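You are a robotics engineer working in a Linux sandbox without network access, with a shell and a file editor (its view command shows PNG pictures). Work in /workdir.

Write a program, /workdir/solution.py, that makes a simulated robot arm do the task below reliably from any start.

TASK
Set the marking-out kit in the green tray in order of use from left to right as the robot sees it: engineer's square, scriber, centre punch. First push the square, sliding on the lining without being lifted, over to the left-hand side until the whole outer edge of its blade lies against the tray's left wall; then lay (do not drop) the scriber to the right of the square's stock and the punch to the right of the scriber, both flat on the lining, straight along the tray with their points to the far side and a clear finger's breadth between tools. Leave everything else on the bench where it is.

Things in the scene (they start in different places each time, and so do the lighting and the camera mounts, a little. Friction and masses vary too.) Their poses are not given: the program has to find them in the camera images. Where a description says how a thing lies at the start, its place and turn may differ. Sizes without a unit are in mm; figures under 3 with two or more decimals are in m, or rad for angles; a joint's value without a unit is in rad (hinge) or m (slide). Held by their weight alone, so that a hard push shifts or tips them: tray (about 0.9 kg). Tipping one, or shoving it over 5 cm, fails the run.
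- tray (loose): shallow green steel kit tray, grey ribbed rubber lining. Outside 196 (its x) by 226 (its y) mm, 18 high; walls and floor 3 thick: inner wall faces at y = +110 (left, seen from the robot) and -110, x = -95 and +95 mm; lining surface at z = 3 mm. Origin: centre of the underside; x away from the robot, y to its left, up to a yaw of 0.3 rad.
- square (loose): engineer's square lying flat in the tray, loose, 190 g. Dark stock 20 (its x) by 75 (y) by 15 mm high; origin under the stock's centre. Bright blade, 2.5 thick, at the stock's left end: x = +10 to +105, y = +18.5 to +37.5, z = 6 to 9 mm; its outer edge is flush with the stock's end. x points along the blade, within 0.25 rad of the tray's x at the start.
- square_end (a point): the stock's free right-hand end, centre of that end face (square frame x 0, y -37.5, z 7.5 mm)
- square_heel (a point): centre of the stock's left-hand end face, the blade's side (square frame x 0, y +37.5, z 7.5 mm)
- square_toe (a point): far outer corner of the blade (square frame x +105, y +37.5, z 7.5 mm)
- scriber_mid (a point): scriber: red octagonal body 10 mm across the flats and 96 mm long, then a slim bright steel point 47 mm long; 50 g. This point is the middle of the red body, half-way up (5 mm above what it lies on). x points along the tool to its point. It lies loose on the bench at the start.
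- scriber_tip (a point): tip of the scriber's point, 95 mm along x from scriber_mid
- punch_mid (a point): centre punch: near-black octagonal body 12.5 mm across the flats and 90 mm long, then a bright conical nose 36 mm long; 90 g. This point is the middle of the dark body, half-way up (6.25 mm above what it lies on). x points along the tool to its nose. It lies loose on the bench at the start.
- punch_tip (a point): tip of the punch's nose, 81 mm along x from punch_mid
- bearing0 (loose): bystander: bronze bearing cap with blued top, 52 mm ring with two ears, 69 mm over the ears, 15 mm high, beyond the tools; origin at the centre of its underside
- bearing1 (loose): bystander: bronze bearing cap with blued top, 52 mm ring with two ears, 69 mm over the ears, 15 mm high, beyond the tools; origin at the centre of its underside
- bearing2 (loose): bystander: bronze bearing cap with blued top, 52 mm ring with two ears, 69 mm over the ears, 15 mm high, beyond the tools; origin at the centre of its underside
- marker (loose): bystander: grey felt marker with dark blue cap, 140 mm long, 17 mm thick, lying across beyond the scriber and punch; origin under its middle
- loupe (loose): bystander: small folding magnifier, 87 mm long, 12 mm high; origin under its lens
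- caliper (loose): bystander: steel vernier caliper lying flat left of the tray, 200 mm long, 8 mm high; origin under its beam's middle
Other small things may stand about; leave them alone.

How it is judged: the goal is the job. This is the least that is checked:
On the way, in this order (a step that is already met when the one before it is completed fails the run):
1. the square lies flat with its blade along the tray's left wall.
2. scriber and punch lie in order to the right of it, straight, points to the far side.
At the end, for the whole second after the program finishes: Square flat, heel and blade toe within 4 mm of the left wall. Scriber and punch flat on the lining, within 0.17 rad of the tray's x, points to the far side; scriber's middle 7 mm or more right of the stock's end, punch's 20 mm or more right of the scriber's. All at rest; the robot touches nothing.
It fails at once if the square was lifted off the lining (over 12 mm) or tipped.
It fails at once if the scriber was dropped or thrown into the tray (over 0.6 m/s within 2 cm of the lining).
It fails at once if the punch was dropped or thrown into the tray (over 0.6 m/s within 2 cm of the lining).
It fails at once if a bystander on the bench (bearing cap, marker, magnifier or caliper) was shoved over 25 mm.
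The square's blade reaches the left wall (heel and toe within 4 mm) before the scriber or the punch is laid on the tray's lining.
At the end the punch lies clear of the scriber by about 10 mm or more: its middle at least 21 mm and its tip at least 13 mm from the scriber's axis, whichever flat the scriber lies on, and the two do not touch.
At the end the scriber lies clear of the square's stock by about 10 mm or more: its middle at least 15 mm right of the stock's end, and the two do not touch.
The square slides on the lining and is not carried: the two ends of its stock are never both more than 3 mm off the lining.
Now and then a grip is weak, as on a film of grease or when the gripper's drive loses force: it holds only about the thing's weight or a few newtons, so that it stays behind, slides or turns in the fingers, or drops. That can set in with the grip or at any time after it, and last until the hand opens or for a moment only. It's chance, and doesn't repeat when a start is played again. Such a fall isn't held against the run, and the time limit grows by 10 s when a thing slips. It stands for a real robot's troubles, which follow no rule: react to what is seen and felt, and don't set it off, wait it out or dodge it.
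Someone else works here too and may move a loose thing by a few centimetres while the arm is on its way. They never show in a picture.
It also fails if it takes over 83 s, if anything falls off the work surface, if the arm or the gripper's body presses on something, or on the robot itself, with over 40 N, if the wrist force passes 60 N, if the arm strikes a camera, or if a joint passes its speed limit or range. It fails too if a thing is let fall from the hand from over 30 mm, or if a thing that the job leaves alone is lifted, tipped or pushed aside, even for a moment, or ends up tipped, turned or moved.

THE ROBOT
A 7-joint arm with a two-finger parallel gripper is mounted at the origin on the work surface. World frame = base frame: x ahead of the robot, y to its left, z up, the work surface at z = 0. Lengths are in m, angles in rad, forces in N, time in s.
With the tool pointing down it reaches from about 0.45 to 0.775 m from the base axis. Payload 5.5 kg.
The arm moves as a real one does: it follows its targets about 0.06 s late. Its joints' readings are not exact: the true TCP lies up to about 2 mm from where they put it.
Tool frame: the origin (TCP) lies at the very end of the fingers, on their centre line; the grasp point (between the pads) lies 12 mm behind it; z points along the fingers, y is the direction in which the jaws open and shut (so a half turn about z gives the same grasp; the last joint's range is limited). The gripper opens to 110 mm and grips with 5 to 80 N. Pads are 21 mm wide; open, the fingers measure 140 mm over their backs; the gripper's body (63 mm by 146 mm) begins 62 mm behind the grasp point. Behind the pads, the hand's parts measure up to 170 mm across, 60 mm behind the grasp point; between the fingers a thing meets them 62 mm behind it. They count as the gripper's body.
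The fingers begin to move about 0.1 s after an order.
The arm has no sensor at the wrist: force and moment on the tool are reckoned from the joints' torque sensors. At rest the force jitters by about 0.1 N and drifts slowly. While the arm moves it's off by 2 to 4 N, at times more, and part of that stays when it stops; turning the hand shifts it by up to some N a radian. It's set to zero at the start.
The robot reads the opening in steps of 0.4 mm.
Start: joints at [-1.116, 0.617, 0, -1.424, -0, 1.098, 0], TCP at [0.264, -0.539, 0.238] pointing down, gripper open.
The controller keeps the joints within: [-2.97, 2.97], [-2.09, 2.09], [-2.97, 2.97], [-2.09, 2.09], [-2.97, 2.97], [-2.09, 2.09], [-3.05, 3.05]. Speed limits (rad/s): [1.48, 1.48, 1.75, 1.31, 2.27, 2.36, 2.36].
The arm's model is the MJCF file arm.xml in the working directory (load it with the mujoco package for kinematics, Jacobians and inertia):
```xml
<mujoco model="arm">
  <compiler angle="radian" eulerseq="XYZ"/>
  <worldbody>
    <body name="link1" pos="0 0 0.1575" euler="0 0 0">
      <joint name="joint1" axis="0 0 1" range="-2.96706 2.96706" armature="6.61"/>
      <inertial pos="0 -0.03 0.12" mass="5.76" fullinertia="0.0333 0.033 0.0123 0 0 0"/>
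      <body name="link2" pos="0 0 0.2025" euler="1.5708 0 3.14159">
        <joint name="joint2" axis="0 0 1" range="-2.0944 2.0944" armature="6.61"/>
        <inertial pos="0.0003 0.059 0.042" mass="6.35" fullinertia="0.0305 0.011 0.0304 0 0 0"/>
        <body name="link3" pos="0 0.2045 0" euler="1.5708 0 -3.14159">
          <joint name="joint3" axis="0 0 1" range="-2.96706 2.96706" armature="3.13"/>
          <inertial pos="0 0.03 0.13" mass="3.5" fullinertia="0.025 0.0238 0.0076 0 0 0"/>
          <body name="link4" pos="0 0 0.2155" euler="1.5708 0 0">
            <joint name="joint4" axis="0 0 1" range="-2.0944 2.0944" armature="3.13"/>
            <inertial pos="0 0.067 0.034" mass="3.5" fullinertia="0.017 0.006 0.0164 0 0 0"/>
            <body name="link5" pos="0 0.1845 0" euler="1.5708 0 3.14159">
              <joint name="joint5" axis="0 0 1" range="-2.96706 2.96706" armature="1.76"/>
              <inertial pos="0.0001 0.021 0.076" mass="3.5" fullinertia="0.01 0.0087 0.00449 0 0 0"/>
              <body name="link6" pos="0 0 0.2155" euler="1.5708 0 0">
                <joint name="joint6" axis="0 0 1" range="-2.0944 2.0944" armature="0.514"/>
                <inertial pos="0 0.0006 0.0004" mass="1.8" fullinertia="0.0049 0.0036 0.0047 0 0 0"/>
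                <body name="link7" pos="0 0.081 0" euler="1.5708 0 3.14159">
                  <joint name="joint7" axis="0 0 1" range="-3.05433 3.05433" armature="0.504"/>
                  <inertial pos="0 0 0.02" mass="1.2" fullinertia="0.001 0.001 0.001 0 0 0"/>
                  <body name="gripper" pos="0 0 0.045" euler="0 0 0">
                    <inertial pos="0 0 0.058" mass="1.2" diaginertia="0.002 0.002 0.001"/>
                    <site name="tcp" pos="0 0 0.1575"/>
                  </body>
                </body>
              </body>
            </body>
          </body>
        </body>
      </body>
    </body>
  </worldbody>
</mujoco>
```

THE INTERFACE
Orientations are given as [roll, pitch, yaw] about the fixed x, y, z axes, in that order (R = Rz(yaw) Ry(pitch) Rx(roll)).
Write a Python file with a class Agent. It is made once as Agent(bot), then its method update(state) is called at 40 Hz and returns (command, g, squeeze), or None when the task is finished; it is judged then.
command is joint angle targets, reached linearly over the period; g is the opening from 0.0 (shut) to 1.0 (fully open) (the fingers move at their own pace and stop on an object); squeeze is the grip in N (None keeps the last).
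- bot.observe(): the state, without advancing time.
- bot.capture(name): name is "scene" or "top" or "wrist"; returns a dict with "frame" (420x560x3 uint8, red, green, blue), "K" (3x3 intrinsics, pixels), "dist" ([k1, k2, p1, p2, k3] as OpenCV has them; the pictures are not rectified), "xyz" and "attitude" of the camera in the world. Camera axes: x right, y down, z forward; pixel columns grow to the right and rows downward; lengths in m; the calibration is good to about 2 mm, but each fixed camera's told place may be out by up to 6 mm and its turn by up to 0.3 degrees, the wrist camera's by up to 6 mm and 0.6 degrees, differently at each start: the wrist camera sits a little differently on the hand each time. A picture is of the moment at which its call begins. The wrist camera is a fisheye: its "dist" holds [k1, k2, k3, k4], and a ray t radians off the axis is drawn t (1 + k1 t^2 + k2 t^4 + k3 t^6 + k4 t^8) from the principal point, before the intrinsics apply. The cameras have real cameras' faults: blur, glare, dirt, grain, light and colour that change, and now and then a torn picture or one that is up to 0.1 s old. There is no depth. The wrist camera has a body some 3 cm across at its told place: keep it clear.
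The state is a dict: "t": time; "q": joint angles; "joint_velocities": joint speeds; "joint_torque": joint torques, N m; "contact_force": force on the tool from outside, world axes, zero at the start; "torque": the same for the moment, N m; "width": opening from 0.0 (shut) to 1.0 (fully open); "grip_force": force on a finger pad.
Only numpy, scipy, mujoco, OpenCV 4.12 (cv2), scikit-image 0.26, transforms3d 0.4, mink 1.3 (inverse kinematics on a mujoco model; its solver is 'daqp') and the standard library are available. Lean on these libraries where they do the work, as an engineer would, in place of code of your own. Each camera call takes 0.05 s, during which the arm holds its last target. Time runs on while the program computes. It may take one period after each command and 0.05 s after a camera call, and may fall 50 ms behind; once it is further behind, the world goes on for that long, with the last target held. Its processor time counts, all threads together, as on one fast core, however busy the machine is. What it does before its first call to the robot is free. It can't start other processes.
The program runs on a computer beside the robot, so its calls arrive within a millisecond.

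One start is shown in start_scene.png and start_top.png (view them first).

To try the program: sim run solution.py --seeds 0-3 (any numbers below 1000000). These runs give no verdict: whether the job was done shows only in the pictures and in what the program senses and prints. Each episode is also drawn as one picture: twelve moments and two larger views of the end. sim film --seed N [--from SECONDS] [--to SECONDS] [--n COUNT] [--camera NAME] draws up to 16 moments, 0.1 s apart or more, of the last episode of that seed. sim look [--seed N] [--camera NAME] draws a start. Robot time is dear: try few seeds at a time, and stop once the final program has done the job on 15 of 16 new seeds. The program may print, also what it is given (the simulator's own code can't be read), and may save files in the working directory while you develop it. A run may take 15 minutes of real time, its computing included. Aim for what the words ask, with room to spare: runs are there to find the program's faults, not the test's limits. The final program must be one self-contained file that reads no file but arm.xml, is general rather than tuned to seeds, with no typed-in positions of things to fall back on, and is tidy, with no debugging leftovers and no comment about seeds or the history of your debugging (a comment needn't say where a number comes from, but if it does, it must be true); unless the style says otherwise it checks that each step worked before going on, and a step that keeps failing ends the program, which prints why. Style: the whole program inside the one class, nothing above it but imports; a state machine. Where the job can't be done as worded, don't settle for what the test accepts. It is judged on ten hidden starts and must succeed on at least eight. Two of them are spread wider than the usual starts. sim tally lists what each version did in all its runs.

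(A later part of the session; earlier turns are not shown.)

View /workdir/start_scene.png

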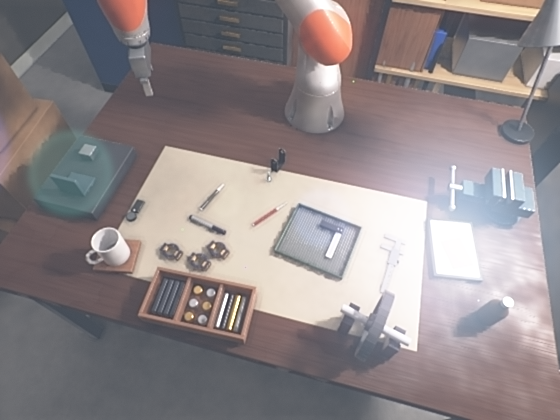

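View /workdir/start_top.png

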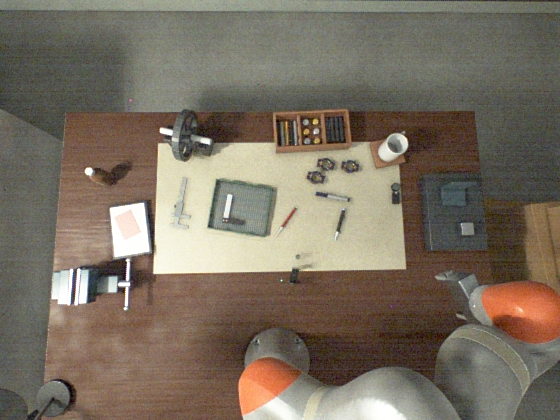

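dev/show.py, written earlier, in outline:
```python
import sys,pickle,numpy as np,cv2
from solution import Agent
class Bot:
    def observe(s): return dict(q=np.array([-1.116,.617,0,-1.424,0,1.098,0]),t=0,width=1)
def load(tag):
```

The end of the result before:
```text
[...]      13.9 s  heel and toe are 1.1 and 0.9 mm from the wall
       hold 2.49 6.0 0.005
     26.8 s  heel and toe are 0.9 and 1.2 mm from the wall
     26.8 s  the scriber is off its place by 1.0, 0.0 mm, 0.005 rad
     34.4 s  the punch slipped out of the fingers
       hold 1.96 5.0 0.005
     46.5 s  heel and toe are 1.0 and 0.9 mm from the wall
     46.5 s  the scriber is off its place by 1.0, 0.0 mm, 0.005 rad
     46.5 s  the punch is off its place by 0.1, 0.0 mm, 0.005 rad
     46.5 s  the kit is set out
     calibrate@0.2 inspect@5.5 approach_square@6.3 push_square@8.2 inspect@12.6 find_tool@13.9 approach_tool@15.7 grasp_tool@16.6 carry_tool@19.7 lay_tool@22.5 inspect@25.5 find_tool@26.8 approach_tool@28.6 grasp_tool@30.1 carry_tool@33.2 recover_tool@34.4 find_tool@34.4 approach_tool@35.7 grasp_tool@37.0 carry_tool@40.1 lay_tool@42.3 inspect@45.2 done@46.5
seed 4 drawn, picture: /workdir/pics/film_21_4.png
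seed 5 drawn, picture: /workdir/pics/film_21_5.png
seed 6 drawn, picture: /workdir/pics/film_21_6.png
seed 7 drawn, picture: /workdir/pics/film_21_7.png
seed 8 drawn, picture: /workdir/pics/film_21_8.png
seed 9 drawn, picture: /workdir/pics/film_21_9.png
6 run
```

```bash
cd /workdir; cat > dev/t4.py <<'E'
import sys;sys.path.insert(0,'dev')
from show import *
np.set_printoptions(precision=1,suppress=True,linewidth=220,legacy='1.25')
A=Agent(Bot())
for tag in sys.argv[1:]:
    rec,log=load(tag);print('==',tag)
    tr=[(r['state'],p) for r in rec for n,_,_,p in r['fits'] if n=='tray' and p is not None and r['state']=='inspect']
    print('tray shift',[np.r_[A.to_local(tr[0][1],p[:2])*1e3,(p[2]-tr[0][1][2])*1e3] for _,p in tr[1:]])
    for r in rec:
        if r['state']=='push_square':
            f={n:p for n,_,_,p in r['fits']}
            if all(f.get(k) is not None for k in('tray','square')):
                A.poses=f;print('hand in square',A.to_local(f['square'],r['hand'][:2])*1e3,'gaps',A.wall_gaps()*1e3)
            t=r['sensed']['t'];print('push F',np.array([A.to_local([0,0,h[3]],s['contact_force'][:2]-r['sensed']['contact_force'][:2])[1] for s,h,st,o in log if t<s['t']<t+1.3][::2]))
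    for i in range(1,len(log)):
        if log[i][2]=='lay_tool' and log[i][3]>0 and log[i-1][3]==0:
            print('lay z %.1f'%(log[i][1][2]*1e3),np.array([x[0]['contact_force'][2] for x in log[i-20:i+14]])-round(log[i-20][0]['contact_force'][2],1),'w %.1f'%(log[i][0]['width']*110))
        if log[i][2]=='recover_tool' and log[i-1][2]!='recover_tool' or (log[i][2]=='find_tool' and log[i-1][2] in('carry_tool','lay_tool')):
            for s,h,st,o in log[i-60:i+2:2]: print('%.2f %s z%.0f w%.1f g%.1f'%(s['t'],st,h[2]*1e3,s['width']*110,s['grip_force']),s['contact_force'])
E
python dev/t4.py 1013 3227 1970 6484 8693 8079; python dev/show.py 8079 14 15 16 17 18 19 20 21
```

View /workdir/data/m.png

```text
== 1013
tray shift [array([-0.2,  1.7, -1.9]), array([-0.2,  1.8, -2. ]), array([-0.2,  1.7, -2. ])]
hand in square [6.9 5. ] gaps [4.  2.8]
push F [ 0.  -0.2 -1.  -0.6 -0.7 -0.6 -0.7 -0.2 -0.1 -2.1 -2.6 -2.3 -1.7 -1.7 -1.6 -0.7  2.1  1.7 -0.3 -1.  -0.9 -0.7 -0.3 -0.9 -0.5 -0.1]
lay z 5.8 [-0.  -0.1  0.2  0.5  0.9  1.   1.1  1.4  1.2  0.9  0.9  1.2  1.1  1.2  1.4  1.4  1.3  1.2  1.3  3.3  3.4  0.5  1.5  1.2  1.3  2.   1.9  1.9  1.9  2.   2.   2.   2.   2. ] w 9.4
lay z 5.8 [ 0.   0.6  0.9  1.2  1.4  1.3  1.4  1.5  1.4  1.6  1.4  1.1  0.7  0.9  0.8  0.8  0.6  0.8  0.7  4.3  3.3 -0.1  0.4  0.5  0.4  1.1  1.1  1.   1.   0.9  1.   1.   1.   1. ] w 12.1
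== 3227
tray shift [array([-0.2,  1.5, -2.5]), array([-0.2,  1.5, -3.1]), array([-0.2,  1.5, -2.9])]
hand in square [20.5  4. ] gaps [3.6 2.4]
push F [-0.1 -0.1 -0.4 -0.8 -1.1 -1.  -0.4 -1.1 -1.4 -3.3 -3.5 -3.1 -3.1 -3.3 -2.3 -0.8 -0.7 -0.8 -1.2 -0.6 -0.4 -0.3 -1.2 -1.  -2.4]
lay z 5.6 [ 0.   0.3  0.7  1.1  1.2  1.   0.7  0.7  0.7  0.9  1.   1.   1.1  1.3  1.   1.2  1.1  1.1  1.4 13.2 17.5  6.8  1.6  1.3  1.6  1.6  1.6  1.6  1.4  1.5  1.5  1.5  1.5  1.4] w 9.4
lay z 5.8 [-0.  -0.1  0.5  0.9  1.3  1.5  1.5  1.5  1.4  1.1  1.4  1.2  1.3  1.7  2.1  2.1  1.9  1.8  1.7 11.7 17.3  5.5  1.8  1.7  1.7  2.6  2.4  2.6  2.6  2.5  2.4  2.4  2.4  2.4] w 12.1
== 1970
tray shift [array([-0.1,  1.6, -0.4]), array([0.1, 1.8, 0.4]), array([-0. ,  1.8, -1.7])]
hand in square [7.9 4.8] gaps [3.8 3.2]
push F [ 0.  -0.2 -1.2 -1.1 -0.5 -0.5 -0.5 -0.5 -1.1 -3.9 -3.1 -3.4 -3.5 -3.  -3.1 -1.6  0.4 -0.5 -0.8 -1.3 -1.  -0.6 -1.4  0.3  0.2 -0.4]
lay z 5.8 [ 0.   0.7  1.1  1.3  1.6  1.8  2.   1.7  1.9  1.7  1.7  2.2  2.   2.2  2.3  2.6  2.4  2.4  2.4  9.5 15.7  5.1  2.6  2.3  2.3  2.7  2.7  2.7  2.7  2.6  2.6  2.7  2.6  2.7] w 9.4
lay z 5.8 [-0.  -0.3  0.1  0.4  0.4  0.8  0.7  1.   1.1  1.3  1.3  1.8  2.1  1.9  1.7  1.8  1.8  2.1  2.1 15.3 19.8  8.4  2.3  2.2  2.5  2.7  2.7  2.8  2.8  2.8  2.9  2.7  2.9  2.9] w 12.1
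== 6484
tray shift [array([-0.6, 12.4, -6.8]), array([-0.5, 12.5, -7.1]), array([-0.6, 12.5, -7.1])]
hand in square [11.4  4.9] gaps [15.3 13.4]
push F [-0.1 -0.3 -1.3 -1.1 -1.2 -2.  -2.2 -2.1 -2.4 -2.2 -4.7 -4.5 -4.7 -4.6 -4.7 -5.4 -4.8 -5.5 -5.2 -5.  -5.2 -5.4 -5.  -5.4 -5.1 -4.4]
lay z 5.8 [-0.   0.4  1.1  1.6  1.7  1.5  1.7  1.7  1.7  1.5  1.6  1.3  1.3  1.6  1.3  1.2  0.9  1.1  2.3 12.7 15.9  6.1  1.3  1.4  2.1  1.2  1.3  1.2  1.3  1.4  1.2  1.3  1.3  1.3] w 9.4
lay z 5.8 [ 0.   0.5  0.8  1.3  1.5  1.6  1.8  1.7  1.5  1.3  1.6  1.6  1.   1.2  1.5  1.7  1.4  1.3  1.  13.1 16.6  5.6  0.8  0.8  1.1  1.6  1.6  1.5  1.5  1.6  1.4  1.4  1.5  1.4] w 12.1
== 8693
tray shift [array([-0.2,  1.7, -2.6]), array([-0.2,  1.7, -2.8]), array([-0.2,  1.7, -2.8])]
hand in square [6.3 3.8] gaps [3.6 2.4]
push F [-0.  -0.2 -0.7 -0.8 -0.8 -0.8 -1.  -0.6 -2.9 -2.7 -2.8 -3.2 -2.5 -2.7 -1.6  0.1  0.4 -1.  -1.2 -0.4 -0.2  1.3  0.4  0.  -0.2  1.4]
lay z 5.8 [-0.  -0.5  0.   0.3  0.3  0.5  0.5  0.5  0.5  0.4  0.6  0.4  0.3  0.4  0.2  0.5  0.4  0.3 -0.   8.9 14.2  3.7  0.1 -0.2  0.1  0.5  0.5  0.5  0.6  0.5  0.5  0.5  0.5  0.6] w 9.4
lay z 5.8 [ 0.  -0.1  0.4  0.8  0.9  1.   1.1  1.1  0.8  0.8  0.9  1.   1.1  0.7  1.   1.1  0.8  0.9  1.2 13.7 18.   6.   1.1  1.1  1.1  1.9  2.   1.9  1.9  1.9  1.9  1.9  1.9  1.9] w 12.1
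== 8079
tray shift [array([-0. ,  1.4,  0.3]), array([ 0. ,  1.3, -0.3]), array([ 0. ,  1.4, -0.7])]
hand in square [6.4 4. ] gaps [3.3 1.4]
push F [-0.  -0.3 -0.3 -0.7 -0.6 -0.4 -0.9 -0.8 -2.9 -2.8 -2.9 -2.9 -2.7 -1.8  0.1  0.3 -1.5 -2.6 -2.1 -2.  -1.6  0.1  0.8  0.2  0.3  1. ]
lay z 5.8 [-0.  -0.5 -0.   0.5  0.7  0.5  0.2 -0.   0.2  0.2 -0.1 -0.2  0.1  0.4  0.1  0.2  0.2  0.3  0.2  9.3 12.7  3.3  0.3  0.3  0.3  0.8  0.8  0.8  0.8  0.9  0.9  0.9  0.9  0.9] w 9.4
32.88 grasp_tool z3 w28.7 g0.0 [-2.4 -0.  -2. ]
32.92 grasp_tool z3 w28.7 g0.0 [-2.4 -0.5 -1.4]
32.98 grasp_tool z3 w28.7 g0.0 [-2.4 -0.4 -1.1]
33.02 grasp_tool z3 w19.2 g0.0 [-2.4 -0.4 -1.1]
33.08 grasp_tool z3 w12.1 g25.0 [-2.2 -0.6 -1.6]
33.12 grasp_tool z3 w12.1 g25.0 [-2.3 -0.6 -1.4]
33.17 carry_tool z3 w12.1 g25.0 [-2.2 -0.7 -1.5]
33.23 carry_tool z4 w12.1 g25.0 [-2.  -0.8 -2.4]
33.27 carry_tool z6 w12.1 g25.0 [-2.4 -0.7 -4.1]
33.33 carry_tool z11 w12.1 g25.0 [-2.3 -0.3 -5.2]
33.38 carry_tool z19 w12.1 g25.0 [-3.6  0.6 -6.6]
33.42 carry_tool z28 w12.1 g25.0 [-3.9  0.3 -6.8]
33.48 carry_tool z38 w12.1 g25.0 [-3.7  0.3 -5.3]
33.52 carry_tool z48 w12.1 g25.0 [-2.2  0.6 -1.7]
33.58 carry_tool z57 w12.1 g25.0 [-2.7  1.3 -2.6]
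33.62 carry_tool z65 w12.1 g25.0 [-4.1  1.1 -1. ]
33.67 carry_tool z71 w12.1 g25.0 [-3.  1.  0.]
33.73 carry_tool z74 w12.1 g25.0 [-3.9  1.6  0.1]
33.77 carry_tool z75 w12.1 g25.0 [-3.9  0.3 -0.4]
33.83 carry_tool z75 w12.1 g25.0 [-3.8 -0.1 -1.2]
33.88 carry_tool z75 w12.1 g25.0 [-4.  -0.2 -2.6]
33.92 carry_tool z75 w12.1 g25.0 [-4.6 -1.1 -2.5]
33.98 carry_tool z75 w12.1 g16.2 [-5.9 -2.  -2.6]
34.02 carry_tool z75 w12.5 g11.3 [-6.  -2.7 -3.8]
34.08 carry_tool z75 w12.5 g10.8 [-3.9 -4.  -1.5]
34.12 carry_tool z75 w12.1 g10.7 [-3.4 -1.5 -3.7]
34.17 carry_tool z75 w8.7 g0.0 [-4.8  0.5 -3.9]
34.23 carry_tool z75 w3.0 g0.0 [-3.1  1.5 -2. ]
34.27 carry_tool z75 w1.1 g0.0 [ 0.1  4.  -1.6]
34.33 carry_tool z75 w0.4 g0.0 [-1.7  2.8 -0.7]
34.38 find_tool z75 w0.4 g0.0 [-1.6  3.2 -2.3]
lay z 5.8 [-0.   0.2  0.9  1.4  1.6  1.7  1.4  1.4  1.4  1.1  0.9  0.7  0.6  0.5  0.7  0.6  0.6  0.7  2.4 12.3 14.6  4.5  0.5  0.8  1.3  1.2  1.2  1.1  1.3  1.2  1.3  1.2  1.2  1.2] w 12.1
Traceback (most recent call last):
  File "/workdir/dev/show.py", line 17, in <module>
    r=rec[i];v=view(A,r);f=np.median([s['frame'] for s in r['shots']],0).astype('u1')[...,::-1].copy()
      ~~~^^^
IndexError: list index out of range
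```

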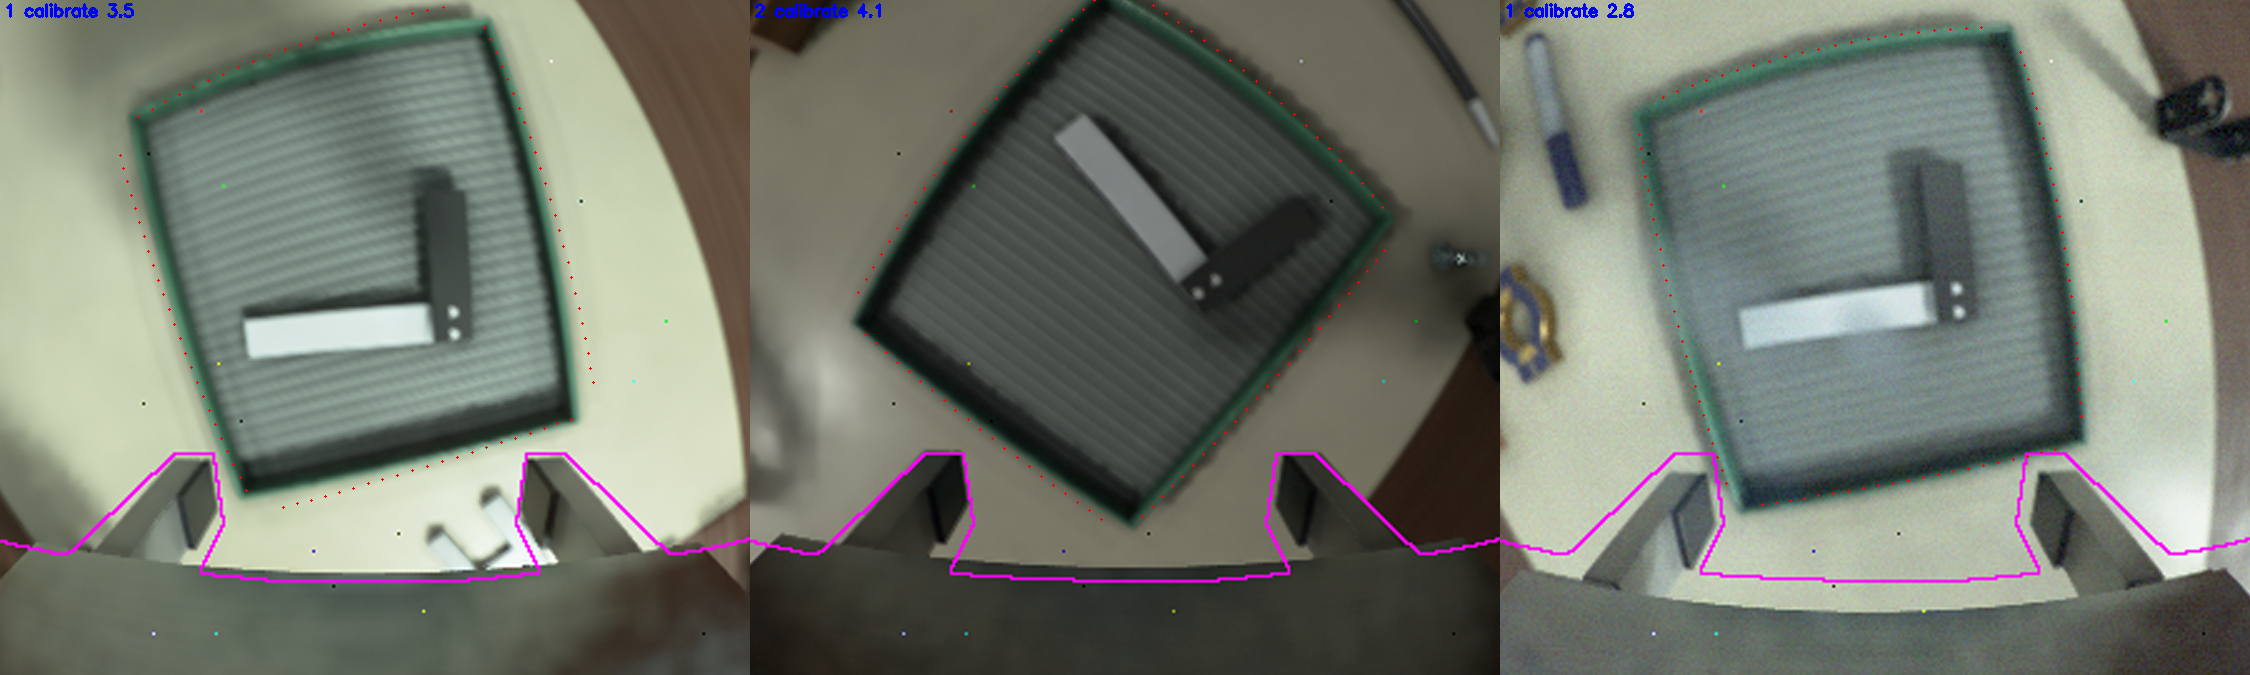

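```bash
cd /workdir; python dev/show.py 6484 5 6; cp data/m.png data/m1.png; python dev/show.py 1970 6 7; python -c "
import cv2,numpy as np;cv2.imwrite('data/m.png',np.vstack([cv2.imread('data/'+f) for f in ('m1.png','m.png')]))"; cp data/m.png data/m2.png; python dev/show.py 8079 15 16 17 18
```

View /workdir/data/m2.png

View /workdir/data/m.png

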